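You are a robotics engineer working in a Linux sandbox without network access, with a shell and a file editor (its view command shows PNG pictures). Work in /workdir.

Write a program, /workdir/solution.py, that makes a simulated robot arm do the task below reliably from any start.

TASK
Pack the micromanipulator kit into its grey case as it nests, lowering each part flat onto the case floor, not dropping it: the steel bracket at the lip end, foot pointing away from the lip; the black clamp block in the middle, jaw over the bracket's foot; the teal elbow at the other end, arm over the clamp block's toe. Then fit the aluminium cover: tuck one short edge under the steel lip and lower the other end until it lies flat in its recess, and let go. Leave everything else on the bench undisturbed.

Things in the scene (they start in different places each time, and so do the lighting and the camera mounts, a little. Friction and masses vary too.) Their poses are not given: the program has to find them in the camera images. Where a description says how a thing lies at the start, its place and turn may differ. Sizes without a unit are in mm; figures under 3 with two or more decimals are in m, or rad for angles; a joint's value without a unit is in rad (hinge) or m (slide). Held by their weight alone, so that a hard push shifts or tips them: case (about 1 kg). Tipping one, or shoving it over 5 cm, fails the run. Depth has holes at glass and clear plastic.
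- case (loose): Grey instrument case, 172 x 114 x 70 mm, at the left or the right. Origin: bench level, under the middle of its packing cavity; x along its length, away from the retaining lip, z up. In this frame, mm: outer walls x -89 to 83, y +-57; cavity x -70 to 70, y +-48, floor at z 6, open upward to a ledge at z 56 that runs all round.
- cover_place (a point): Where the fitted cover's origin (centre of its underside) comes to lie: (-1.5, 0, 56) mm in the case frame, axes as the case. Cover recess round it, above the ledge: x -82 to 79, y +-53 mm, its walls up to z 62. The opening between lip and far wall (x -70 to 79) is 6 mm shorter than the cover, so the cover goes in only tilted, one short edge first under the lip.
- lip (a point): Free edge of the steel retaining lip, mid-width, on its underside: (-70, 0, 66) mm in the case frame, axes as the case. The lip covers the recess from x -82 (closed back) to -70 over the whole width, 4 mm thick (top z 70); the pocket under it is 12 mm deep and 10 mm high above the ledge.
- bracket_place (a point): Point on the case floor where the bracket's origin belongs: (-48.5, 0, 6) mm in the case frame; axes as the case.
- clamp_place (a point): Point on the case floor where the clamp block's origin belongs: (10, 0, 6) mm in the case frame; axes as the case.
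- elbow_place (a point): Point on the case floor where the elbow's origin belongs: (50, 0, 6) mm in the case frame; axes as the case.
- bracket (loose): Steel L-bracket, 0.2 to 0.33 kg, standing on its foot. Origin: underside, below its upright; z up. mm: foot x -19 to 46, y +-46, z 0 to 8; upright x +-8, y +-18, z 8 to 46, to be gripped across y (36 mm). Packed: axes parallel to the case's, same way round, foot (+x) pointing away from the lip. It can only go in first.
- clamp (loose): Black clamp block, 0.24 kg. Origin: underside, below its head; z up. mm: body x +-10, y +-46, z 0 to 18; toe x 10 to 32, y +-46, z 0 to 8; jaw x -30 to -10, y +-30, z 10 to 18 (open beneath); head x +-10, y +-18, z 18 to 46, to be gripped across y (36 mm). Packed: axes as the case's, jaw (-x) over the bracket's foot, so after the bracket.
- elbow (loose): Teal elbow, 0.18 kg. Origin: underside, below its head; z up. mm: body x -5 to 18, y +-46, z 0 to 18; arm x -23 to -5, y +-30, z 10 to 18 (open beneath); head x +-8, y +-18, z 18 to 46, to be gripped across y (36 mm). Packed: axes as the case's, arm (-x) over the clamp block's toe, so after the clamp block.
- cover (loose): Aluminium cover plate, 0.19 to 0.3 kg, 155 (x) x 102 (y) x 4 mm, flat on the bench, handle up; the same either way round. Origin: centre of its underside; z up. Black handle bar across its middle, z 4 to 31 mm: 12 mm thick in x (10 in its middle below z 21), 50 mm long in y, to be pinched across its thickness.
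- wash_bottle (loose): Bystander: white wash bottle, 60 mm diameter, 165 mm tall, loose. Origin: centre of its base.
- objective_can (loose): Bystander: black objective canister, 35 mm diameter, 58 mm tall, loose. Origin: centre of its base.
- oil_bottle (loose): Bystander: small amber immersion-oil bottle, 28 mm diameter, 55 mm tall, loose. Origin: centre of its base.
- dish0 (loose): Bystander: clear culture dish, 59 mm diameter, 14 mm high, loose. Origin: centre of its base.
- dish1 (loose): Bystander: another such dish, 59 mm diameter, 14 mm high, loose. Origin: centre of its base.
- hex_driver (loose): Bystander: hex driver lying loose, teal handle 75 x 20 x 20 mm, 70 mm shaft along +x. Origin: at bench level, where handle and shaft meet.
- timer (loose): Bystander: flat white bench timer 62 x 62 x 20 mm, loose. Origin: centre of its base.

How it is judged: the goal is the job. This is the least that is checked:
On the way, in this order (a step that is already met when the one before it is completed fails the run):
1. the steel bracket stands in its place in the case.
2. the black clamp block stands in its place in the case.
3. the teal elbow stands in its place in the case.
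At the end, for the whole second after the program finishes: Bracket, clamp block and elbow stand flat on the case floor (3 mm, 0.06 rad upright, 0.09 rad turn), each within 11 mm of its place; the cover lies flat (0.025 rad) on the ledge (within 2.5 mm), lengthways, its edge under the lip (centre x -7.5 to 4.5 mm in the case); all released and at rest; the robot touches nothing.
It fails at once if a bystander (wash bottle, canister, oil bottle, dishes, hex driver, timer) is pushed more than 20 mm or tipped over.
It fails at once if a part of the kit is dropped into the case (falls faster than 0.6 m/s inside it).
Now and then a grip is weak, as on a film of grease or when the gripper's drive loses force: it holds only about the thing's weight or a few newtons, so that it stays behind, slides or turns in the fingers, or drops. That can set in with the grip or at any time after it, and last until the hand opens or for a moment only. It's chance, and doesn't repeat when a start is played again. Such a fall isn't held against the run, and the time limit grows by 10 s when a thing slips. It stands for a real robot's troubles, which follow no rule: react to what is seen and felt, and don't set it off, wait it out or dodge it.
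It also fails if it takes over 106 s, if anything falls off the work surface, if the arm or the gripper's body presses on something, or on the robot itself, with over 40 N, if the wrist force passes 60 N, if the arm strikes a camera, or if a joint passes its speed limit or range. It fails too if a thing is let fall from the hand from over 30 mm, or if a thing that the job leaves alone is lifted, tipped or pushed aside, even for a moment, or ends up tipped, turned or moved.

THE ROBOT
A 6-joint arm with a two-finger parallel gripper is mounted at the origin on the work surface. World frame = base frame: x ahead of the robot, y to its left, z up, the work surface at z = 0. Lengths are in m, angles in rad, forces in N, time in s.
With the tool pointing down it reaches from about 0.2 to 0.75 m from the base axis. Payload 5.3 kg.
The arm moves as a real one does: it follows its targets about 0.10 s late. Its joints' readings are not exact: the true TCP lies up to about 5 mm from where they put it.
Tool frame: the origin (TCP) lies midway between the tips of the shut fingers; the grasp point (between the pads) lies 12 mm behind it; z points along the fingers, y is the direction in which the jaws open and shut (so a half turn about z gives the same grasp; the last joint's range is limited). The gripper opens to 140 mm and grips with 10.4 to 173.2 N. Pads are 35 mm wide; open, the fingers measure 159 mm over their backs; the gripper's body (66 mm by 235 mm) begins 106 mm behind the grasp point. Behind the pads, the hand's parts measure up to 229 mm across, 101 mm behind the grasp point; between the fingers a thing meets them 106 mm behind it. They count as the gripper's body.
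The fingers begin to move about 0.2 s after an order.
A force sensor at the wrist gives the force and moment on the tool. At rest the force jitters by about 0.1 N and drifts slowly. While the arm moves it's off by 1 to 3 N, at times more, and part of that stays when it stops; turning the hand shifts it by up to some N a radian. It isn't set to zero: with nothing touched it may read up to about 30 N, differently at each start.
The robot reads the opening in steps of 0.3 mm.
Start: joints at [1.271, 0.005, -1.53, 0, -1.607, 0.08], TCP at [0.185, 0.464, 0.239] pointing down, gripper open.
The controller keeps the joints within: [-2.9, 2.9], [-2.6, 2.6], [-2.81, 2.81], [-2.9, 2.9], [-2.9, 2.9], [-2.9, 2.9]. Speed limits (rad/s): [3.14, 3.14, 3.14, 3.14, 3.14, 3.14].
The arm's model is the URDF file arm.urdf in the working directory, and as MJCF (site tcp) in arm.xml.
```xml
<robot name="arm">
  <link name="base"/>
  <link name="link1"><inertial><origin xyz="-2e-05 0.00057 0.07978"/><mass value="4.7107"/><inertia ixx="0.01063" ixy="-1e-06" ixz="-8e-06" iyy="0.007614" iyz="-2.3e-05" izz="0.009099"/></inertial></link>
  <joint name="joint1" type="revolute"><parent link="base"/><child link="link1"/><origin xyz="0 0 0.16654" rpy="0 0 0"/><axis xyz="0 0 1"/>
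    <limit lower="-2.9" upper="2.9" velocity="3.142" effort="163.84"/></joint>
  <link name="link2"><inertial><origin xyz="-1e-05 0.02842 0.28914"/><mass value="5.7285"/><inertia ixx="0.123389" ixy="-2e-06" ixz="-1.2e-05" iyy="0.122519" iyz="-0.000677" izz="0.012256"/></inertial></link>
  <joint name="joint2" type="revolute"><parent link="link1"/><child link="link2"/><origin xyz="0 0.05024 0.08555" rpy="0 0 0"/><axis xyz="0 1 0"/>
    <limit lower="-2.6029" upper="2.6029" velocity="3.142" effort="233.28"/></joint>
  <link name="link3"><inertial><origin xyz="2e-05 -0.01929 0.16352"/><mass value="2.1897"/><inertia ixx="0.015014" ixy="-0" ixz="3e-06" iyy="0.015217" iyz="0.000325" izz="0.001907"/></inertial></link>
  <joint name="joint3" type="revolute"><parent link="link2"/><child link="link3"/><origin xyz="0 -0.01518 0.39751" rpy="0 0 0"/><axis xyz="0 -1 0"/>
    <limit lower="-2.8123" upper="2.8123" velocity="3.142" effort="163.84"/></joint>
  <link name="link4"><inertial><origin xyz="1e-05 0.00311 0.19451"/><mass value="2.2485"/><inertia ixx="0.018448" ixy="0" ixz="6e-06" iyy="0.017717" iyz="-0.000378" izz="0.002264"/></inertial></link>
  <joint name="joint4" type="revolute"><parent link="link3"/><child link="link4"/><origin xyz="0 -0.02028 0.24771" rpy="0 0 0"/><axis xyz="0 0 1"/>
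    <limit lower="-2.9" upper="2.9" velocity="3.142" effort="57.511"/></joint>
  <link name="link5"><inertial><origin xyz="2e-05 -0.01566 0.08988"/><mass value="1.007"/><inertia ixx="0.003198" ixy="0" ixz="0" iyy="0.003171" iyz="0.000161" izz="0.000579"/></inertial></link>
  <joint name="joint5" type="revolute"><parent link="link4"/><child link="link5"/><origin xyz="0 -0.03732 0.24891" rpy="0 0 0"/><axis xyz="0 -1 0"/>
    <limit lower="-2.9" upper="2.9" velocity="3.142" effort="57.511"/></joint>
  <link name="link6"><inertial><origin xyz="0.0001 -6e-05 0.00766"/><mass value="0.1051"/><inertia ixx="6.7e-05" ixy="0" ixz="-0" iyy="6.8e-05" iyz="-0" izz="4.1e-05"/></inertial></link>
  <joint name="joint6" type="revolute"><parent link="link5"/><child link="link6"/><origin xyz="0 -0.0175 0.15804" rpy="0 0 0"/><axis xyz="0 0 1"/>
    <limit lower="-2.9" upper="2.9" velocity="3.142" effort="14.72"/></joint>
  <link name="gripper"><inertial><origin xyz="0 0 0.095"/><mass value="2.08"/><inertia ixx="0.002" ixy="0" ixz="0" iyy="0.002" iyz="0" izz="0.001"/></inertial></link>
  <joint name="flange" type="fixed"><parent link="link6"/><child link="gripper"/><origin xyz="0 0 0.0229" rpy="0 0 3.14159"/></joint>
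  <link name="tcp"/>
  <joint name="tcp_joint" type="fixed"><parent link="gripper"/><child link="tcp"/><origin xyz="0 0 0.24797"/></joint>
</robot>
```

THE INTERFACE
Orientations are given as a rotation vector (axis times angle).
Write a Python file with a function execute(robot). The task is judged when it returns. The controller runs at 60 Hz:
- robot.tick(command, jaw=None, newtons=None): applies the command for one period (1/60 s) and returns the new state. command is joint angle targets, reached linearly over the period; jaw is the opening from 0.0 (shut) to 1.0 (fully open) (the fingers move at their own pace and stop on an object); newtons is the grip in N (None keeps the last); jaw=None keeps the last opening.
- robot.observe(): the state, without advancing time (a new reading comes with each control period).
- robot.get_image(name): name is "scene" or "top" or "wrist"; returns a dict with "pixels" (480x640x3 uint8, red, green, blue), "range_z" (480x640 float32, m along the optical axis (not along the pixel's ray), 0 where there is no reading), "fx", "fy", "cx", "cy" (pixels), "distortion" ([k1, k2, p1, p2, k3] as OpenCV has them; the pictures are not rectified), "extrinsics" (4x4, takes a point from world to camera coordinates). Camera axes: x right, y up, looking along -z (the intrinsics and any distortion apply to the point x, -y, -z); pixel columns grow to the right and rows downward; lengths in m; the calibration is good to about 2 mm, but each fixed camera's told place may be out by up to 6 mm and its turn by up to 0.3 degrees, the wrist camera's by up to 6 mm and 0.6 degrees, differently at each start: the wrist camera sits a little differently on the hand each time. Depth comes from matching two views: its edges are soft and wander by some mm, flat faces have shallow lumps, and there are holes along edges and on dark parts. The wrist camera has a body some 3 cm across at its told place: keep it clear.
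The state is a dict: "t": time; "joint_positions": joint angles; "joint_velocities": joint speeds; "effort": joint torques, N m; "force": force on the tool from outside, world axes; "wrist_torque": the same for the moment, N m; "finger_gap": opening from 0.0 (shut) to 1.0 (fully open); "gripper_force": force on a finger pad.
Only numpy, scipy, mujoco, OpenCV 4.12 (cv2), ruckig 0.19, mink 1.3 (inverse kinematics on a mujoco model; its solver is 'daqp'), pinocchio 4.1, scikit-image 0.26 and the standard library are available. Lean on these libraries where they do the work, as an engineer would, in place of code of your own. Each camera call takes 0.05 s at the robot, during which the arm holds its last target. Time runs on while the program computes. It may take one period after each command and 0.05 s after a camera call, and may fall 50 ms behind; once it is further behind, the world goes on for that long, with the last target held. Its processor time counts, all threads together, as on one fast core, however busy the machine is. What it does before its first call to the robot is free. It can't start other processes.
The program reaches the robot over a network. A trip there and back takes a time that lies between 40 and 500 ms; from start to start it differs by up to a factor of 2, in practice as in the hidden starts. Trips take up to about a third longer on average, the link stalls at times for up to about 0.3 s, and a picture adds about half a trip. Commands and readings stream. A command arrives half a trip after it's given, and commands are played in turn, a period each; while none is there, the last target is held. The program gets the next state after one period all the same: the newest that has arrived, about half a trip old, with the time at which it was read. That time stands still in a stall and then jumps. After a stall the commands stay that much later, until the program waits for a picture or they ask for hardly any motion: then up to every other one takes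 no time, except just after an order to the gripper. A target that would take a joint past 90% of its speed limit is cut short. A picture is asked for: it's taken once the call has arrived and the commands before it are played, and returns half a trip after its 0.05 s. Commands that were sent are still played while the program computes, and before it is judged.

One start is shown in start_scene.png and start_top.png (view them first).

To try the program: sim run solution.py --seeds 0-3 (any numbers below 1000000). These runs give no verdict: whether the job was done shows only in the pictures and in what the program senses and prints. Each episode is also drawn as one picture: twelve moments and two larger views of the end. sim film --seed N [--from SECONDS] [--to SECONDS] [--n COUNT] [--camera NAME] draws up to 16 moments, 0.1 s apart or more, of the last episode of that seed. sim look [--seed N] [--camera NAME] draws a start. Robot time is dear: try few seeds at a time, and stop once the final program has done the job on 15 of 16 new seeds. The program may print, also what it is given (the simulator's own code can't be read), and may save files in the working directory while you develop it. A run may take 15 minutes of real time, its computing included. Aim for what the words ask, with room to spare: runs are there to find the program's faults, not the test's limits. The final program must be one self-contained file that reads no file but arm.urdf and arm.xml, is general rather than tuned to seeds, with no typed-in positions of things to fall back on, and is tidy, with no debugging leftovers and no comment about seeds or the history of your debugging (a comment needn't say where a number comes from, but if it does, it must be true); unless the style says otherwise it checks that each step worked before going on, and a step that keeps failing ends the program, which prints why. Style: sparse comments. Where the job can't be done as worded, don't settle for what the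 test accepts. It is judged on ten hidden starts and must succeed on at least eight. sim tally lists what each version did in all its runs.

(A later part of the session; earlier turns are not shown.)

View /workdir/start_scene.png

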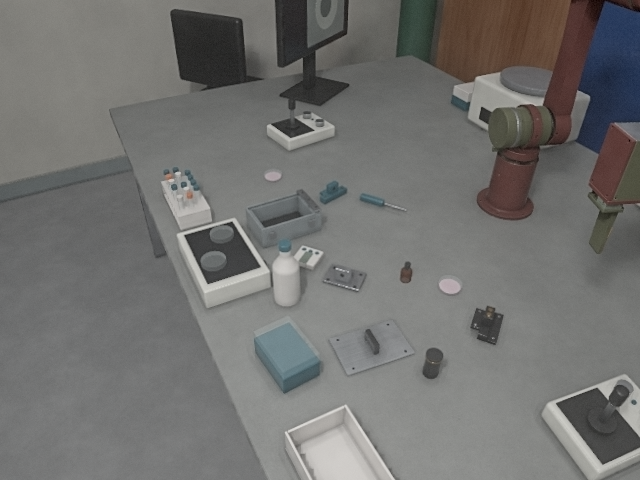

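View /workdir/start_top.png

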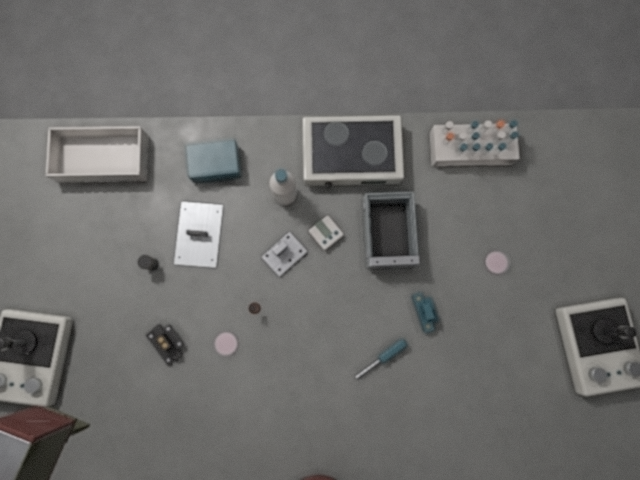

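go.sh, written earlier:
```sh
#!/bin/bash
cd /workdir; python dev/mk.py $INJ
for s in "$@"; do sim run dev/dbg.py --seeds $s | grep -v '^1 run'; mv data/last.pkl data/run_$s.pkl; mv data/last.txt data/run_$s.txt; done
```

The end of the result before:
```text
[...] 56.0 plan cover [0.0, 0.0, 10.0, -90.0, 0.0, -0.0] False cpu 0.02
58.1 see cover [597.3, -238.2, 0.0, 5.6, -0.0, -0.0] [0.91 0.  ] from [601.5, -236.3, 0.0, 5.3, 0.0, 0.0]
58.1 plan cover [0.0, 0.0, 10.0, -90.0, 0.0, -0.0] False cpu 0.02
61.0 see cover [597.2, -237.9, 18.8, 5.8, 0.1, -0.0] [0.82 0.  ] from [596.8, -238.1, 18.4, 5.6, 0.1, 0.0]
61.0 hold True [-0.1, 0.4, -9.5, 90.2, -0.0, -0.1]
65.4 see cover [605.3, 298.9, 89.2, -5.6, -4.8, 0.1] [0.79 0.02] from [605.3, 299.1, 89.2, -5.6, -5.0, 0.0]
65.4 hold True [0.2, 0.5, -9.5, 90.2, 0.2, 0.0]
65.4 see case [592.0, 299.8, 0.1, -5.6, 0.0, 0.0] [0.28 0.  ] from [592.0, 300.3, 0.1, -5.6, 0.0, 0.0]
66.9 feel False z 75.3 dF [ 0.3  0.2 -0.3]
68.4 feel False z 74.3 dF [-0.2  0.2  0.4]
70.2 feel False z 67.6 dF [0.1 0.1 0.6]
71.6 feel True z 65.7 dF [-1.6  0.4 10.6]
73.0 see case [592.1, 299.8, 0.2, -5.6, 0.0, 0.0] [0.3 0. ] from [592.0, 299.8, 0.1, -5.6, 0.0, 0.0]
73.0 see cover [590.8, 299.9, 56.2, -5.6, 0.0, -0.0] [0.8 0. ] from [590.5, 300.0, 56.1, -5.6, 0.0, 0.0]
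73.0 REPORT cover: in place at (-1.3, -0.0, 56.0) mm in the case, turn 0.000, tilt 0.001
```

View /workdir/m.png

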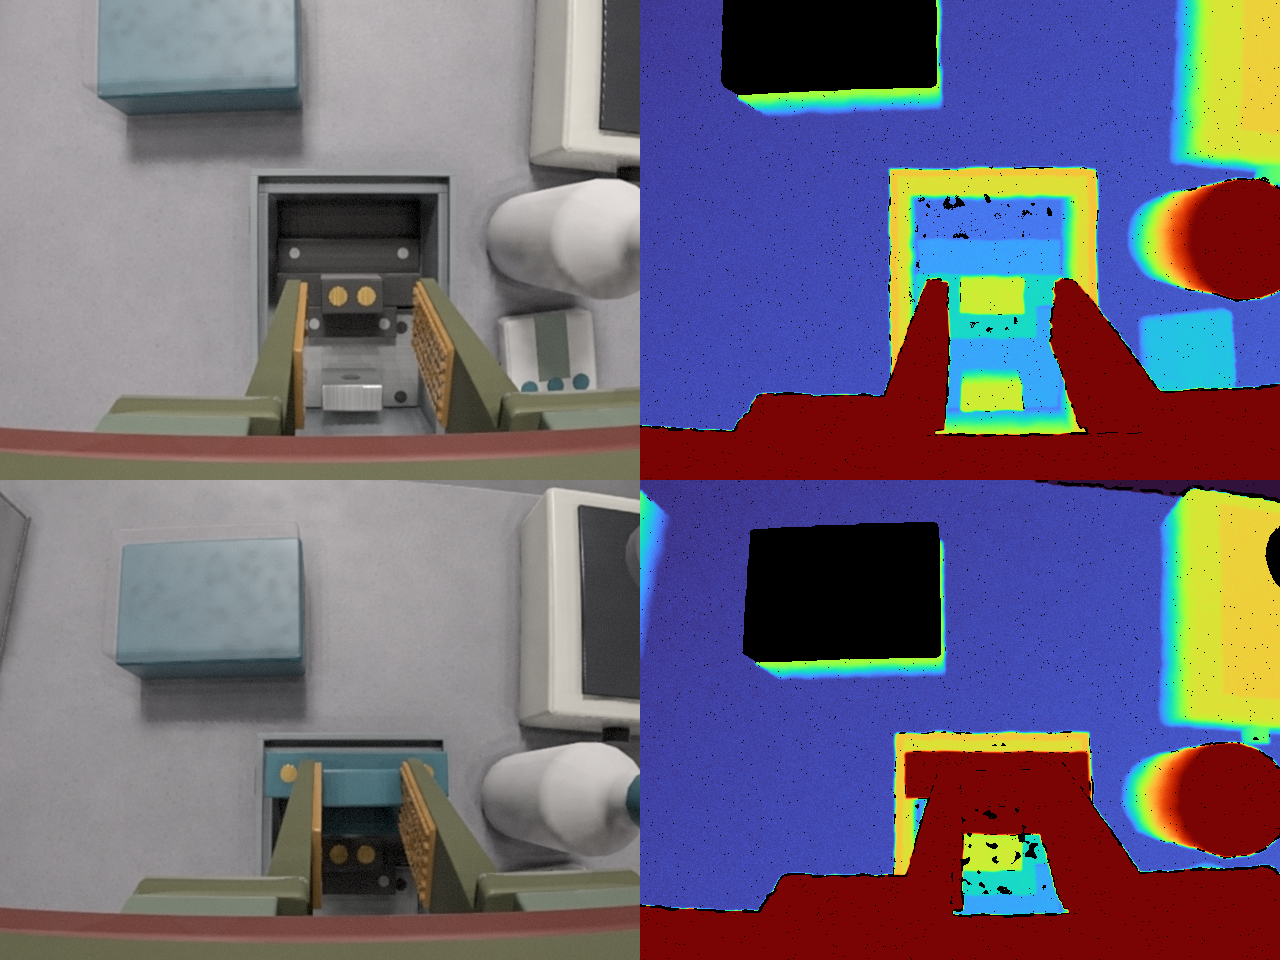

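```bash
cd /workdir; python dev/tr.py 6 23.6 27 4; echo;  python dev/tr.py 6 52.4 55.3 6; python - <<'E'
import sys; sys.path[:0]=['.','dev']
from solution import *
import pickle
from util import hcol,cloud
def desc(T): return np.r_[T[:3,3]*1000,np.degrees(Rotation.from_matrix(T[:3,:3]).as_euler('ZYX'))].round(1)
L=pickle.load(open('data/run_5.pkl','rb')); im=L['looks'][1][2]; S=Survey(im); sh=SHAPES['bracket']
for g in S.guesses('bracket',6):
    ab=pose(*sh.centre[:2])
    for h in (0,np.pi):
        T=S.view.fit(sh,g@ab@pose(yaw=h)@inv(ab),(2,3,4),(12,9,7,6,6)); print(desc(g),desc(T),S.view.evidence(sh,T))
P,ok=cloud(im); cv2.imwrite('m.png',cv2.resize(np.hstack([im['pixels'][310:400,120:230,::-1],hcol(P[...,2],ok)[310:400,120:230]]),None,fx=6,fy=6,interpolation=0))
E
```

View /workdir/m.png

```text
23.62 [396.  275.7  43. ] [396.8 276.5  70.1] [-4.6 14.8  1.8] [ 3.5  2.  -2.8] 56.0 0.0
23.68 [396.  275.7  36.3] [396.6 276.3  63.7] [-5.4 14.8  2.6] [ 3.6  2.1 -3. ] 56.0 0.0
23.75 [396.  275.7  29.8] [396.4 276.1  55.4] [-5.9 14.6  1.5] [ 3.7  1.9 -2.8] 56.0 0.0
23.82 [396.  275.7  24.9] [396.2 276.   47.3] [-6.  16.5  2. ] [ 3.8  2.  -2.9] 56.0 0.0
23.88 [396.  275.7  22.8] [396.1 275.9  42. ] [-6.2 16.1  2.5] [ 3.9  1.8 -2.8] 56.0 0.0
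23.95 [396.  275.7  22.6] [396.  275.9  34.2] [-5.7 15.8  1.3] [ 3.8  1.8 -2.9] 56.0 0.0
24.02 [396.  275.7  22.6] [395.8 275.7  27.5] [-4.1 16.1  0.5] [ 3.7  1.8 -2.9] 56.0 0.0
24.08 [396.  275.7  22.6] [395.6 275.6  24.1] [-4.8 15.6  0.8] [ 3.7  2.  -2.9] 56.0 0.0
24.16 [396.  275.7  22.6] [395.7 275.6  22.5] [-5.4 15.3  1.7] [ 3.7  2.  -2.9] 56.0 0.0
24.22 [396.  275.7  22.6] [395.8 275.7  22.4] [-5.4 15.4  2.1] [ 3.9  1.8 -3. ] 56.0 0.0
24.27 [396.  275.7  22.6] [395.9 275.8  22.4] [-5.5 15.4  2.1] [ 3.8  1.9 -3. ] 56.0 0.0
24.36 [396.  275.7  22.6] [395.9 275.8  22.4] [-5.4 15.4  2. ] [ 3.7  1.9 -3. ] 43.7 0.0
24.42 [396.  275.7  22.6] [395.9 275.7  22.4] [-7.  16.2  2.3] [ 5.3  3.8 -3. ] 35.8 22.0
24.47 [396.  275.7  22.6] [396.1 275.5  22.4] [-5.2 14.9  0. ] [ 3.5  1.6 -2.9] 35.8 22.0
24.56 [396.  275.7  22.7] [396.1 275.5  22.4] [-5.5 15.4  0. ] [ 4.   2.  -2.9] 35.8 22.0
24.61 [396.  275.7  24.3] [396.1 275.5  22.4] [-5.2 15.5  1.3] [ 3.   1.1 -2.9] 35.8 22.0
24.68 [396.  275.7  28.6] [396.1 275.5  22.4] [-5.3 15.4  1.2] [ 3.   1.1 -2.8] 35.8 22.0
24.76 [396.  275.7  34.3] [396.1 275.5  22.4] [-5.2 15.3  1.2] [ 3.   1.2 -2.8] 35.8 22.0
24.82 [396.  275.7  39.4] [396.1 275.5  22.4] [-5.2 15.3  1.3] [ 3.   1.3 -2.9] 35.8 22.0
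24.89 [396.  275.7  42.1] [395.9 275.3  22.5] [-3.3 16.9 -0.8] [ 5.5 -0.9 -2.8] 35.8 22.0
24.96 [396.  275.7  42.6] [393.8 273.6  24.9] [-5.3 14.8 -2. ] [ 2.8  2.7 -3. ] 35.8 22.0
25.02 [396.  275.7  42.6] [393.5 273.3  29.7] [-5.8 14.8  0.1] [ 3.2  2.4 -3. ] 35.8 22.0
25.09 [396.  275.7  42.6] [394.4 274.1  35.7] [-4.2 16.5  1. ] [ 3.9  1.8 -3. ] 35.8 22.0
25.15 [396.  275.7  42.6] [395.1 274.7  38.7] [-5.1 16.1  0.9] [ 3.9  1.6 -3. ] 35.5 22.0
25.22 [396.  275.7  42.6] [395.5 275.   40.2] [-5.2 15.9  0.3] [ 3.8  1.9 -3. ] 35.3 22.0
25.54 [396.  275.7  42.6] [397.5 276.4  44.5] [-5.  16.   4.6] [ 4.6  2.  -2.8] 14.2 0.0
25.62 [396.  275.7  42.6] [397.4 276.3  44.4] [-6.6 15.8  0.6] [ 4.2  3.2 -2.8] 3.0 0.0
25.67 [396.  275.7  42.6] [397.4 276.4  44.4] [-5.3 15.5  1.3] [ 4.   2.1 -2.9] 1.1 0.0
25.75 [396.1 275.7  42.6] [397.5 276.4  44.5] [-5.2 15.9  1.9] [ 3.9  1.8 -2.9] 0.5 0.0
25.82 [396.5 275.9  43.3] [397.5 276.4  44.4] [-4.8 15.9  2.3] [ 4.1  1.5 -2.9] 0.5 0.0
25.88 [397.2 276.2  44.1] [397.5 276.4  44.5] [-5.1 15.6  2. ] [ 3.9  1.8 -2.9] 0.5 0.0
25.95 [397.4 276.3  44.4] [397.4 276.4  44.4] [-5.5 15.5  1.6] [ 3.8  2.1 -2.9] 0.5 0.0
26.01 [397.4 276.3  44.4] [397.4 276.4  44.4] [-5.5 15.4  1.6] [ 3.7  2.1 -2.9] 0.5 0.0
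26.01 [397.4 276.3  44.4] [397.4 276.4  44.4] [-5.5 15.4  1.6] [ 3.7  2.1 -2.9] 0.5 0.0
26.15 [397.4 276.3  44.4] [397.5 276.4  44.5] [-5.4 15.6  1.8] [ 4.   1.9 -2.9] 0.5 0.0
26.21 [397.4 276.3  44.4] [397.5 276.4  44.4] [-5.3 15.6  1.7] [ 3.9  1.9 -2.9] 0.5 0.0
26.27 [397.4 276.3  44.4] [397.4 276.4  44.4] [-5.3 15.5  1.7] [ 3.9  1.9 -2.9] 0.5 0.0
26.34 [397.4 276.3  44.4] [397.4 276.4  44.5] [-5.4 15.5  1.7] [ 3.8  2.  -2.9] 0.5 0.0
26.4 [397.4 276.3  44.4] [397.4 276.4  44.4] [-5.3 15.5  1.7] [ 3.8  1.9 -2.9] 1.6 0.0
26.48 [397.4 276.3  44.4] [397.4 276.4  44.4] [-5.5 15.6  1.7] [ 3.8  2.  -2.8] 16.7 0.0
26.55 [397.4 276.3  44.4] [397.4 276.4  44.4] [-5.4 15.6  1.8] [ 3.9  1.9 -2.8] 37.5 0.0
26.61 [397.4 276.3  44.4] [397.4 276.4  44.4] [-5.4 15.5  1.8] [ 3.8  1.9 -2.9] 44.8 0.0
26.68 [397.4 276.3  44.5] [397.4 276.4  44.4] [-5.3 15.6  1.7] [ 3.8  2.  -2.9] 47.3 0.0
26.74 [397.4 276.3  45.6] [397.4 276.4  44.4] [-5.4 15.5  1.8] [ 3.9  2.  -2.9] 47.8 0.0
26.81 [397.4 276.3  48.7] [397.4 276.4  44.4] [-5.4 15.5  1.8] [ 3.8  1.9 -3. ] 47.8 0.0
26.88 [397.4 276.3  53.9] [397.4 276.4  44.4] [-5.4 15.6  1.8] [ 3.9  1.9 -2.8] 48.1 0.0
26.94 [397.4 276.3  61.2] [397.4 276.4  44.4] [-5.4 15.5  1.8] [ 3.9  1.9 -2.9] 48.1 0.0

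52.41 [638.3 295.5  48. ] [638.2 295.5  53.7] [-5.5 14.4 -0.3] [ 3.8  2.5 -4.8] 35.8 22.0
52.52 [638.3 295.5  48. ] [638.1 295.4  49.5] [-5.2 14.2 -0.9] [ 3.8  2.5 -4.8] 35.8 22.0
52.62 [638.3 295.5  47.9] [638.1 295.4  47.9] [-5.  14.2  0.1] [ 3.7  2.6 -4.8] 35.8 22.0
52.71 [638.3 295.5  47.2] [638.2 295.5  47.8] [-5.  14.5  0.2] [ 3.8  2.5 -4.8] 35.8 22.0
52.82 [638.3 295.5  44.7] [638.2 295.5  47.8] [-5.3 14.3  0.3] [ 3.9  2.5 -4.9] 35.8 22.0
52.92 [638.3 295.5  41.7] [638.5 295.7  47.7] [-5.1 14.4  1.1] [ 3.9  2.5 -4.8] 35.8 22.0
53.01 [638.3 295.5  38.7] [638.5 295.7  46. ] [-4.7 14.7  0.4] [ 4.   2.5 -4.8] 35.8 22.0
53.11 [638.3 295.5  35.7] [638.3 295.5  42.8] [-5.2 14.2  0.1] [ 3.8  2.6 -4.8] 35.8 22.0
53.21 [638.3 295.5  32.7] [638.2 295.5  39.7] [-4.5 13.3  0.4] [ 3.7  2.5 -4.7] 35.8 22.0
53.32 [638.3 295.5  30.8] [638.2 295.5  36.4] [-5.4 14.   0.6] [ 3.7  2.6 -4.8] 35.8 22.0
53.42 [638.3 295.5  30.5] [638.2 295.5  33.4] [-4.8 14.2  0.4] [ 3.8  2.5 -4.7] 35.8 22.0
53.5 [638.3 295.5  30.5] [638.1 295.5  31.4] [-5.  14.5  0.4] [ 3.7  2.6 -4.8] 35.8 22.0
53.61 [638.3 295.5  30.5] [638.1 295.5  30.4] [-5.2 14.4  0.9] [ 3.7  2.7 -4.8] 35.8 22.0
53.72 [638.3 295.5  29.9] [638.2 295.5  30.4] [-5.2 14.2  0.9] [ 3.7  2.6 -4.9] 35.8 22.0
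53.81 [638.3 295.5  28.8] [638.2 295.5  30.4] [-5.2 14.1  0.7] [ 3.6  2.8 -4.7] 35.8 22.0
53.9 [638.3 295.5  27.6] [638.4 295.6  30.4] [-5.3 14.1  0.6] [ 3.6  2.8 -4.8] 35.8 22.0
54.02 [638.3 295.5  26.9] [638.4 295.6  29.4] [-5.  14.4  0.3] [ 3.9  2.5 -4.8] 35.8 22.0
54.11 [638.3 295.5  26.8] [638.2 295.5  28.1] [-5.1 14.4  0.6] [ 3.7  2.5 -4.8] 35.8 22.0
54.2 [638.3 295.5  26.8] [638.5 295.4  27.5] [-6.1 14.7  4.9] [ 6.5  4.8 -4.7] 35.8 22.0
54.32 [638.2 295.5  27.4] [638.8 295.4  27.6] [-5.6 14.2  3.2] [ 4.   3.6 -4.8] 35.8 22.0
54.42 [638.2 295.5  27.5] [638.9 295.4  27.6] [-5.6 14.1  3. ] [ 4.1  3.7 -4.8] 35.8 22.0
54.51 [638.2 295.5  27.5] [638.8 295.4  27.6] [-5.6 14.1  3.1] [ 3.9  3.8 -4.8] 35.8 22.0
54.61 [638.2 295.5  27.5] [638.9 295.4  27.5] [-5.7 14.1  3. ] [ 4.1  3.7 -4.7] 35.8 22.0
54.7 [638.2 295.5  27.5] [638.8 295.4  27.5] [-5.7 14.1  3. ] [ 4.1  3.7 -4.8] 35.8 22.0
54.81 [638.2 295.5  27.5] [638.8 295.4  27.5] [-5.4 14.2  1.7] [ 3.7  2.6 -4.8] 45.9 0.0
54.91 [638.2 295.5  28.7] [638.9 295.4  27.5] [-5.2 14.3  2.1] [ 3.8  2.5 -4.7] 47.8 0.0
55.01 [638.2 295.5  34.2] [638.8 295.4  27.5] [-5.3 14.2  1.9] [ 3.7  2.3 -4.8] 47.8 0.0
55.1 [638.2 295.5  44.3] [638.9 295.4  27.5] [-5.2 14.1  1.9] [ 3.8  2.4 -4.8] 48.1 0.0
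55.22 [638.2 295.5  57.8] [637.4 294.6  27.5] [-5.5 12.8  0.4] [ 3.7  2.4 -4.7] 48.1 0.0
[ 315.  335.    0. -170.    0.    0.] [ 316.7  333.     0.  -169.9    0.     0. ] 0.29528102133433975
[ 315.  335.    0. -170.    0.    0.] [286.1 332.2  -0.    2.    0.    0. ] -1.4439331636579689
[ 575. -185.    0. -120.    0.    0.] [ 574.4 -186.    -0.  -124.6    0.     0. ] 0.1456750869302812
[ 575. -185.    0. -120.    0.    0.] [ 561.5 -212.9    0.    62.9    0.     0. ] -0.3248606902042433
[450. 100.   0. -40.   0.   0.] [448.3  98.2   0.  -40.1   0.    0. ] -1.45705696578077
[450. 100.   0. -40.   0.   0.] [469.7  82.8   0.  140.9   0.    0. ] -1.9900916258759382
[ 365. -235.    0.  -20.    0.    0.] [ 364.8 -238.4    0.   -20.7    0.     0. ] -3.6018824216413923
[ 365. -235.    0.  -20.    0.    0.] [ 390.8 -251.2    0.   156.6    0.     0. ] -3.7407592704658414
[ 465. -380.    0. -170.    0.    0.] [ 463.3 -380.4    0.  -166.3    0.     0. ] 0.31600296197796274
[ 465. -380.    0. -170.    0.    0.] [ 439.8 -387.7   -0.    12.6    0.     0. ] 0.020302024187921264
[565.  20.   0.  40.   0.   0.] [566.3  18.3  -0.   39.2   0.    0. ] -0.747558284984742
[565.  20.   0.  40.   0.   0.] [ 587.    37.1   -0.  -141.5    0.     0. ] -0.6920383039595852
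```

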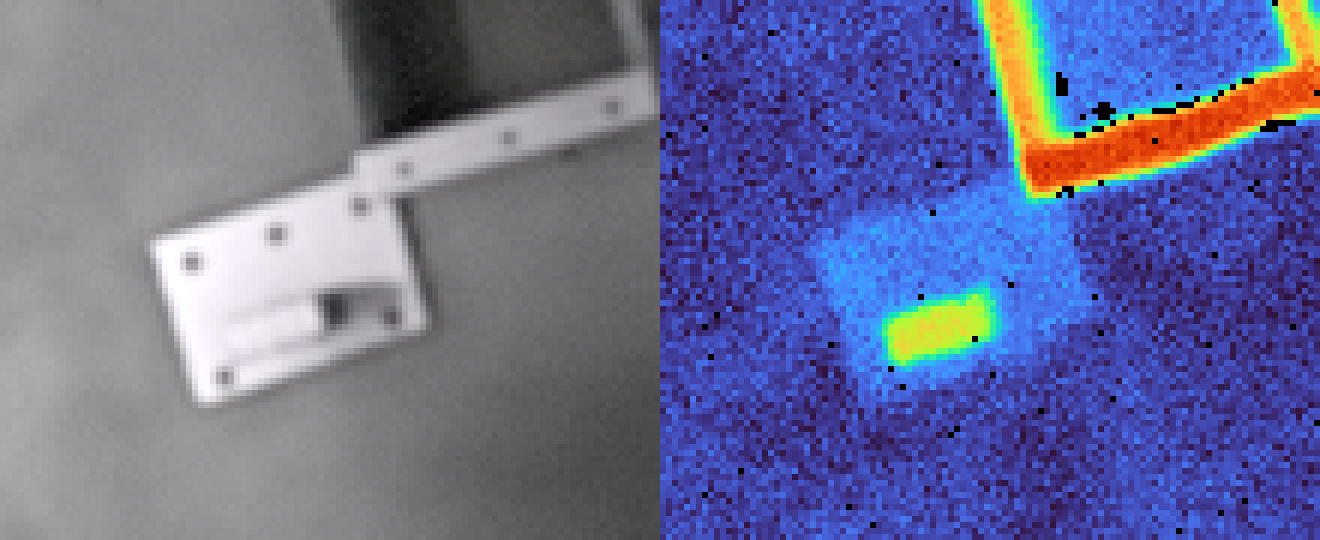

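```bash
cd /workdir; cat > dev/t5.py <<'E'
import sys; sys.path[:0]=['.','dev']
from solution import *
import pickle,re
def desc(T): return np.r_[T[:3,3]*1000,np.degrees(Rotation.from_matrix(T[:3,:3]).as_euler('ZYX'))].round(1)
for s in sys.argv[1:]:
    L=pickle.load(open(f'data/run_{s}.pkl','rb')); print('seed',s)
    for l in L['txt']:
        if 'see case [' not in l: continue
        t=float(l.split()[0]); c=eval(re.search(r'\[.*?\]',l).group())
        n,tt,im=min(L['looks'],key=lambda l:abs(l[1]-t)); v=View(im); v.level(np.array([c[0],c[1],100])/1000)
        C=v.fit(SHAPES['case'],pose(c[0]/1000,c[1]/1000,0,np.radians(c[3])),(2,3,4,5)); o=''
        for n,x in(('bracket',-48),('clamp',11),('elbow',51)):
            T=v.fit(SHAPES[n],C@pose(x/1000,0,.006),(2,3,4,5),(4,3,3,2,2,2)); a=v.agreement(SHAPES[n],T)
            o+=f'{n} {desc(inv(C)@T)[:4]} {a[0]:.2f}   ' if a[0]>.25 and a[1]<.1 else ''
        print(t,'camx',round((inv(C)@v.camera)[0,3]*1000),o)
E
python dev/t5.py 0 5 6 7
```

```text
seed 0
3.1 camx 62 
10.1 camx 54 
17.2 camx 55 bracket [-48.    0.7   5.7   0.1] 0.97   
26.1 camx -89 bracket [-48.    0.6   5.9   0.2] 0.86   
26.9 camx -90 bracket [-48.    0.5   6.    0.4] 0.86   
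34.5 camx -90 bracket [-47.8   0.4   5.9   0.2] 0.72   clamp [11.   0.6  5.9 -0.5] 0.92   
41.2 camx -52 bracket [-47.9   0.7   5.9  -0.2] 0.77   clamp [10.8  0.9  5.8 -0.2] 0.97   
47.3 camx -52 bracket [-48.    0.6   6.    0. ] 0.76   clamp [10.7  1.   6.  -0. ] 0.85   elbow [50.5  0.4  6.  -0.7] 0.86   
56.0 camx 16 
63.4 camx 21 
seed 5
3.4 camx 83 
19.6 camx 48 
25.8 camx 48 bracket [-48.4  -0.2   5.6   0.3] 0.97   
33.9 camx 104 
40.1 camx 103 bracket [-48.1  -0.4   5.8   0.2] 0.52   clamp [10.5 -0.3  5.7 -0. ] 0.94   
48.1 camx 135 bracket [-48.5   0.6   5.8  -0.2] 0.39   
54.0 camx 136 bracket [-48.5  -0.2   5.8   2.2] 0.49   clamp [10.6 -0.4  5.8  0. ] 0.51   elbow [50.5  0.1  5.7  0.1] 0.51   
61.8 camx 16 
68.9 camx 19 
seed 6
3.1 camx 62 
13.3 camx -144 
20.1 camx -144 bracket [-47.9   0.2   5.7   0.2] 0.57   
34.4 camx -85 bracket [-48.    0.6   6.   -0.1] 0.96   
40.6 camx -86 bracket [-48.1   0.7   5.9   0.1] 0.82   clamp [11.3  0.2  5.9 -0.4] 0.92   
49.9 camx 143 bracket [-47.5   0.7   5.8   0. ] 0.41   
56.0 camx 142 bracket [-47.8   0.8   6.    1. ] 0.51   clamp [11.2  0.1  5.9 -0.5] 0.51   elbow [51.6  0.5  6.  -0.5] 0.49   
65.4 camx 16 
73.0 camx 19 
seed 7
3.2 camx 90 
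9.5 camx 50 
15.9 camx 50 bracket [-47.7   0.1   5.6   0.6] 0.98   
24.1 camx 46 
30.2 camx 47 bracket [-47.8   0.3   5.7   0.4] 0.54   clamp [11.6  0.3  5.7 -0.2] 0.88
```

```bash
cd /workdir; PYTHONPATH=dev python - <<'E'
from ed import Ed
with Ed() as rep:
    # survey
    a=rep.t.index("    def locate(self)"); b=rep.t.index("    def clutter(")
    rep.t=rep.t[:a]+'''    def candidates(self, name, count):
        """The four best (evidence, pose) among the guesses and their half turns."""
        shape, found = SHAPES[name], []
        for guess, turn in itertools.product(self.guesses(name, count), (0,) if name == "cover" else (0, np.pi)):
            T = self.view.fit(shape, guess @ pose(yaw=turn), (2, 3, 4), (12, 9, 7, 6, 6))
            found.append((self.view.evidence(shape, T), T))
        return sorted(found, key=lambda f: -f[0])[:4]

    def within(self, name, T, margin):
        p, shape = apply(inv(T), self.cells), SHAPES[name]
        return ((p > shape.low - margin) & (p < shape.high + margin))[:, :2].all(1)

    def locate(self):
        """The poses of case, parts and cover that together explain the picture best."""
        case = self.candidates("case", 2)[0]
        self.heights.flat[self.within("case", case[1], 8 * MM)] = 0
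        options = [[case]] + [self.candidates(name, 4) for name in list(SHAPES)[1:]]
        for choice in sorted(itertools.product(*options), key=lambda c: -sum(f[0] for f in c)):
            pairs = itertools.combinations([T[:2, 3] for _, T in choice], 2)
            if all(np.linalg.norm(a - b) > 35 * MM for a, b in pairs):
                return {name: T for name, (_, T) in zip(SHAPES, choice)}
        raise Failure("the kit is not to be seen from above")

'''+rep.t[b:]
    a=rep.t.index("    def clutter("); b=rep.t.index("def loose_poses")
    rep.t=rep.t[:a]+'''    def clutter(self, kit):
        """The top of every cell that is neither kit nor seen to be bare bench."""
        keep = (self.heights.ravel() > 7 * MM) | self.unseen
        for name, T in kit.items():
            keep &= ~self.within(name, T, 8 * MM) | (self.cells[:, 2] > SHAPES[name].high[2] + 10 * MM)
        return self.cells[keep]


'''+rep.t[b:]
    rep("""        self.tops = np.zeros(len(count))
        np.maximum.at(self.tops, cells, z)
""","""        tops = np.zeros(len(count))
        np.maximum.at(tops, cells, z)
        self.cells = np.c_[self.LOW + np.indices(self.SIZE).reshape(2, -1).T * self.CELL, tops]
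""")
    rep("""    def points(self, stride=1):
        p = (self.rays[::stride, ::stride] * self.depth[::stride, ::stride, None]).reshape(-1, 3)
        return""","""    def points(self, stride=1, steepest=np.inf):
        \"\"\"World points, without those where depth changes by more than steepest a sample.\"\"\"
        depth = self.depth[::stride, ::stride]
        depth = np.where(np.hypot(*np.gradient(depth)) > steepest, np.nan, depth)
        p = (self.rays[::stride, ::stride] * depth[..., None]).reshape(-1, 3)
        return""")
    # arm: interpolate the last joint
    rep("JOINT_MARGIN = 0.05","JOINT_MARGIN = 0.08")
    a=rep.t.index("    @staticmethod\n    def heading"); b=rep.t.index("    def joints_for")
    rep.t=rep.t[:a]+'''    @staticmethod
    def bearing(place):
        """The first joint's angle with the tool pointing down at a place."""
        return np.arctan2(place[1], place[0]) + 0.04 / np.hypot(place[0], place[1])

    def coordinates(self, T):
        """A tool pose as place, turn of the last joint and tilt."""
        yaw = yaw_of(T @ DOWN)
        tilt = Rotation.from_matrix((pose(yaw=-yaw) @ T @ DOWN)[:3, :3]).as_rotvec()
        return np.r_[T[:3, 3], (self.bearing(T[:3, 3]) - yaw + np.pi) % (2 * np.pi) - np.pi, tilt[:2]]

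    def matrix(self, c):
        T = pose(*c[:3], self.bearing(c) - c[3])
        T[:3, :3] = T[:3, :3] @ Rotation.from_rotvec([c[4], c[5], 0]).as_matrix()
        return T @ DOWN

'''+rep.t[b:]
    rep("q[[0, 5]] = self.heading(T)","q[[0, 5]] = self.bearing(T[:3, 3]), self.coordinates(T)[3]")
    rep("""            swing = np.diff([self.heading(self.matrix(c)) for c in (start, end)], axis=0)
            turn = max(abs(swing).max(), abs(change[3]), 2 * np.linalg.norm(change[4:]))
""","""            swing = self.bearing(end) - self.bearing(start)
            turn = max(abs(swing), abs(change[3]), abs(swing - change[3]), 2 * np.linalg.norm(change[4:]))
""")
    rep("self.arm.heading(rough)[0]","self.arm.bearing(rough[:2, 3])")
    rep("[self.arm.heading(tool)[1] for","[self.arm.coordinates(tool)[3] for")
    # seeing
    a=rep.t.index("    def see(self"); b=rep.t.index("    def register")
    rep.t=rep.t[:a]+'''    def match(self, name, *guesses):
        """The best fit in the last picture from any of the guesses, and its agreement."""
        shape, free = SHAPES[name], (2, 3, 4, 5) if name == "case" else range(6)
        fits = [self.view.fit(shape, guess, free) for guess in guesses]
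        if name == "cover":  # In its recess, a wide search may take the case's outline for the cover's.
            fits += [self.view.fit(shape, guess, free, (3, 3, 2, 2, 2)) for guess in guesses]
        return max(((T, *self.view.agreement(shape, T)) for T in fits), key=lambda f: f[1] - 3 * f[2])

    def see(self, name, *guesses, least=0.45):
        T, confirmed, refuted = self.match(name, *guesses)
        return T if confirmed > least and refuted < 0.09 else None

    def see_case(self):
        T = self.see("case", self.kit["case"], least=0.04)
        if T is None:
            shifts = itertools.product((-15 * MM, 0, 15 * MM), repeat=2)
            T = self.see("case", *[self.kit["case"] @ pose(x, y) for x, y in shifts], least=0.1)
        if T is None:
            raise Failure("the case is not where it was")
        self.kit["case"] = T
        self.kit.update({name: T @ place for name, place in self.packed.items()})

'''+rep.t[b:]
    rep("""        p = self.view.points(2)
        p = p[(p[:, 2] > 2.5 * MM) & (p[:, 2] < 0.14)]
        p = p[KDTree(self.clutter[:, :2]).query(p[:, :2])[0] > 7 * MM]
        for other, T in self.kit.items():
            if other != name:
                p = p[box_distance(SHAPES[other].boxes, apply(inv(T), p)) > 3 * MM]
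        if len(p) < 100:
            return None
""","""        p = self.view.points(2, steepest=4 * MM)
        p = p[(p[:, 2] > 2.5 * MM) & (p[:, 2] < 0.14) & (np.linalg.norm(p[:, :2] - near, axis=1) < 0.25)]
        cells = KDTree(self.clutter[:, :2]).query(p[:, :2], 16, distance_upper_bound=12 * MM)[1]
        p = p[p[:, 2] > np.r_[self.clutter[:, 2], -1][cells].max(1) + 5 * MM]
        for other, T in self.kit.items():
            if other != name and np.linalg.norm(T[:2, 3] - near) < 0.35:
                if other != "case" and other not in self.packed and (seen := self.see(other, T)) is not None:
                    T = self.kit[other] = seen
                p = p[box_distance(SHAPES[other].boxes, apply(inv(T), p)) > 3.5 * MM]
        if len(p) < 100:
            return None
""")
    rep("def stray_points(self, name):","def stray_points(self, name, near):")
    rep("self.stray_points(name)","self.stray_points(name, near)")
    rep("""            yaw = np.arctan2(near[1], near[0]) + turn
            self.travel(pose(*near, height, yaw) @ pose(-0.04) @ DOWN)
""","""            over = near * np.clip(np.linalg.norm(near), 0.32, 0.7) / np.linalg.norm(near)
            self.travel(pose(*over, height, self.arm.bearing(over) + turn) @ pose(-0.04) @ DOWN)
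""")
    rep("((0.17, 0), (0.17, 1.2), (0.3, -1.2))","((0.17, 0), (0.17, 1.2), (0.28, -1.2))")
    rep("""                T = self.view.fit(shape, guess)
                explained""","""                T, _, refuted = self.match(name, guess)
                explained""")
    rep("explained - 2 * self.view.agreement(shape, T)[1]","explained - 2 * refuted")
    rep("self.kit[name] = self.view.fit(shape, T)","self.kit[name] = self.match(name, T)[0]")
    rep("T = self.see(name, self.kit[name], 0.25)","T = self.see(name, self.kit[name], self.kit[name] @ pose(yaw=np.pi), least=0.25)")
    rep("self.see(name, self.kit[name], 0.2)","self.see(name, self.kit[name], least=0.2)")
    rep("else 0.03)","else 0.045)")
    rep("error[:2, 3]) < 6 * MM","error[:2, 3]) < 8 * MM")
    # moving
    rep("""        tool = self.arm.commanded
        self.arm.move((raised(tool, max(0.105 - tool[2, 3], 0.03)), 0.14))
""","""        clear = raised(self.arm.commanded, max(0.105 - self.arm.commanded[2, 3], 0.03))
        self.arm.unstick(clear)
        self.arm.move((clear, 0.14))
""")
    rep("arm.move((raised(tool, 20 * MM), 0.1))","arm.move((raised(tool, 14 * MM), 0.06))")
    a=rep.t.index("    def set_down"); b=rep.t.index("    def route")
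    rep.t=rep.t[:a]+'''    def rest_for(self, name):
        """The nearest free place where the thing can be stood, upright if the hand can manage that."""
        T = self.arm.commanded @ self.held
        for spot, turned in itertools.product(self.free_spots(name, T[:2, 3])[:30], (upright(T), T)):
            stop = pose(*spot - turned[:2, 3]) @ raised(turned, -apply(turned, SHAPES[name].corners)[:, 2].min())
            tool = stop @ inv(self.held)
            if self.room(name, tool, (HOLD[name][0] + RELEASE_GAP,)) > 0.7 and self.arm.joints_for(tool) is not None:
                return stop
        raise Failure(f"there is nowhere to set the {name} down")

    def set_down(self, name, stop=None):
        """Put the thing on the bench, at stop or straight below, and let go."""
        arm = self.arm
        if stop is not None:
            self.travel(raised(stop, 20 * MM) @ inv(self.held), name)
            self.check_hold(name)
        T = arm.commanded @ self.held
        height = apply(T, SHAPES[name].corners)[:, 2].min()
        if height > 2 * MM:
            tool, zero = raised(arm.commanded, -height), arm.force()
            if height < 5 * MM or not arm.feel(raised(tool, 3 * MM), 0.025, zero, JAM_FORCE):
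                self.touch_down(tool, zero)
        self.kit[name] = upright(T)
        self.let_go(name)

'''+rep.t[b:]
    rep("""        if not self.check_hold(name):
            self.set_down(name)
            raise Mishap("it moved in the fingers")
        return stop""","""        if not self.check_hold(name):
            self.set_down(name, None if on_bench else self.rest_for(name))
            raise Mishap("it moved in the fingers")
        return stop""")
    rep("""        if self.kit[name][2, 3] < 3 * MM:
""","""        on_bench = apply(self.kit[name], SHAPES[name].corners)[:, 2].min() < 3 * MM
        if on_bench:
""")
    rep("""                self.set_down(name)
                raise""","""                self.set_down(name, self.rest_for(name))
                raise""")
    rep("""        # Pause just past""","""        place = pose(-TOUCH_CREEP) @ place
        # Pause just past""")
    rep("JAM_FORCE, TOUCH_FORCE = 7.0, 4.0\n","JAM_FORCE, TOUCH_FORCE = 7.0, 4.0\nTOUCH_CREEP = 0.5 * MM  # The tool gives way outwards as a part touches down.\n")
E
python - <<'E'
import sys,time; sys.path[:0]=['.','dev']
from solution import *
import pickle,glob
for f in sorted(glob.glob('data/top_*'))+sorted(glob.glob('data/run_*.pkl')):
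    o=pickle.load(open(f,'rb')); im=o['top'] if 'top' in o else o['looks'][1][2]
    t=time.process_time(); S=Survey(im); K=S.locate(); c=S.clutter(K)
    print(f,[(round(S.view.evidence(SHAPES[n],T),1),round(np.degrees(yaw_of(T)))) for n,T in K.items()],len(c),round(time.process_time()-t,1))
E
dev/go.sh 7 1 2
```

```text
data/top_0.pkl [(np.float64(16.8), -23), (np.float64(5.4), -81), (np.float64(5.4), 106), (np.float64(3.3), -58), (np.float64(5.5), 65)] 2186 2.4
data/top_1.pkl [(np.float64(15.7), 20), (np.float64(5.6), -27), (np.float64(4.2), -108), (np.float64(3.2), 132), (np.float64(9.2), 39)] 2470 2.3
data/top_10.pkl [(np.float64(16.7), -17), (np.float64(5.1), -3), (np.float64(4.7), -49), (np.float64(3.4), -54), (np.float64(6.4), 5)] 2348 2.3
data/top_11.pkl [(np.float64(15.2), -22), (np.float64(5.8), 122), (np.float64(4.1), 76), (np.float64(2.9), -155), (np.float64(7.2), 164)] 2471 2.3
data/top_2.pkl [(np.float64(15.3), -2), (np.float64(4.7), -148), (np.float64(4.7), 110), (np.float64(2.4), -152), (np.float64(7.6), 45)] 2330 2.4
data/top_3.pkl [(np.float64(16.0), 4), (np.float64(5.5), -129), (np.float64(4.1), -73), (np.float64(2.5), 64), (np.float64(7.1), 102)] 2462 2.3
data/top_4.pkl [(np.float64(15.0), -19), (np.float64(5.0), -80), (np.float64(4.3), -147), (np.float64(3.3), -127), (np.float64(7.3), 32)] 2500 2.3
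data/top_5.pkl [(np.float64(16.8), 16), (np.float64(6.0), 20), (np.float64(4.3), 0), (np.float64(2.4), 141), (np.float64(6.3), 58)] 2405 2.4
data/top_6.pkl [(np.float64(17.2), -5), (np.float64(5.7), -147), (np.float64(4.6), -153), (np.float64(2.9), -11), (np.float64(8.3), 5)] 2474 2.3
data/top_7.pkl [(np.float64(16.1), 4), (np.float64(5.5), 14), (np.float64(4.3), -150), (np.float64(2.7), -37), (np.float64(8.2), 17)] 2474 2.3
data/top_8.pkl [(np.float64(17.2), 0), (np.float64(5.5), -129), (np.float64(5.0), 139), (np.float64(2.2), -167), (np.float64(7.8), 70)] 2369 2.3
data/run_0.pkl [(np.float64(16.6), -22), (np.float64(4.9), -82), (np.float64(5.2), 106), (np.float64(3.1), -59), (np.float64(6.0), 64)] 2207 2.4
data/run_5.pkl [(np.float64(16.6), 16), (np.float64(5.9), 15), (np.float64(4.6), 0), (np.float64(2.3), 141), (np.float64(7.0), 58)] 2410 2.3
data/run_6.pkl [(np.float64(17.2), -5), (np.float64(5.3), -147), (np.float64(4.8), -153), (np.float64(3.0), -10), (np.float64(8.2), 5)] 2490 2.4
data/run_7.pkl [(np.float64(16.0), 6), (np.float64(5.3), 14), (np.float64(4.4), -150), (np.float64(2.7), -38), (np.float64(8.1), 16)] 2499 2.3
seed 7: ran (64.48 s, 2.17 s of it while the program computed)
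  peaks (forces smoothed over 0.04 s; joint_speed as a share of its limit): {'wrist_N': 8.07, 'joint_speed': 0.89}
  printed:
      16.3 s  bracket: in place at (-48.2, -0.2, 5.7) mm in the case, turn 0.006, tilt 0.002
      30.9 s  clamp: in place at (10.6, 0.1, 5.6) mm in the case, turn 0.003, tilt 0.001
      45.1 s  elbow: in place at (50.6, -0.4, 6.0) mm in the case, turn -0.014, tilt 0.004
      62.8 s  cover: in place at (-1.1, -0.6, 56.0) mm in the case, turn 0.001, tilt 0.001
seed 7 drawn, picture: /workdir/pics/film_20_7.png
seed 1: ran (67.28 s, 1.43 s of it while the program computed)
  peaks (forces smoothed over 0.04 s; joint_speed as a share of its limit): {'wrist_N': 12.04, 'joint_speed': 0.61}
  printed:
      20.5 s  bracket: in place at (-48.1, -0.3, 5.8) mm in the case, turn 0.001, tilt 0.002
      35.3 s  clamp: in place at (10.0, -1.0, 6.0) mm in the case, turn -0.007, tilt 0.000
      50.1 s  elbow: in place at (49.7, -0.1, 6.1) mm in the case, turn -0.001, tilt 0.004
      65.5 s  cover: in place at (-1.3, -1.2, 56.1) mm in the case, turn 0.002, tilt 0.001
seed 1 drawn, picture: /workdir/pics/film_21_1.png
seed 2: ran (76.06 s, 1.59 s of it while the program computed)
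  peaks (forces smoothed over 0.04 s; joint_speed as a share of its limit): {'wrist_N': 8.71, 'joint_speed': 0.61}
  printed:
      18.3 s  bracket: in place at (-48.5, -0.6, 5.7) mm in the case, turn 0.000, tilt 0.001
      33.0 s  clamp: in place at (10.0, 0.5, 5.9) mm in the case, turn -0.000, tilt 0.003
      48.2 s  elbow: in place at (50.2, 0.3, 6.1) mm in the case, turn 0.010, tilt 0.011
      57.3 s  cover: it moved in the fingers
      74.3 s  cover: in place at (-0.9, -1.0, 56.2) mm in the case, turn 0.009, tilt 0.001
seed 2 drawn, picture: /workdir/pics/film_22_2.png
```

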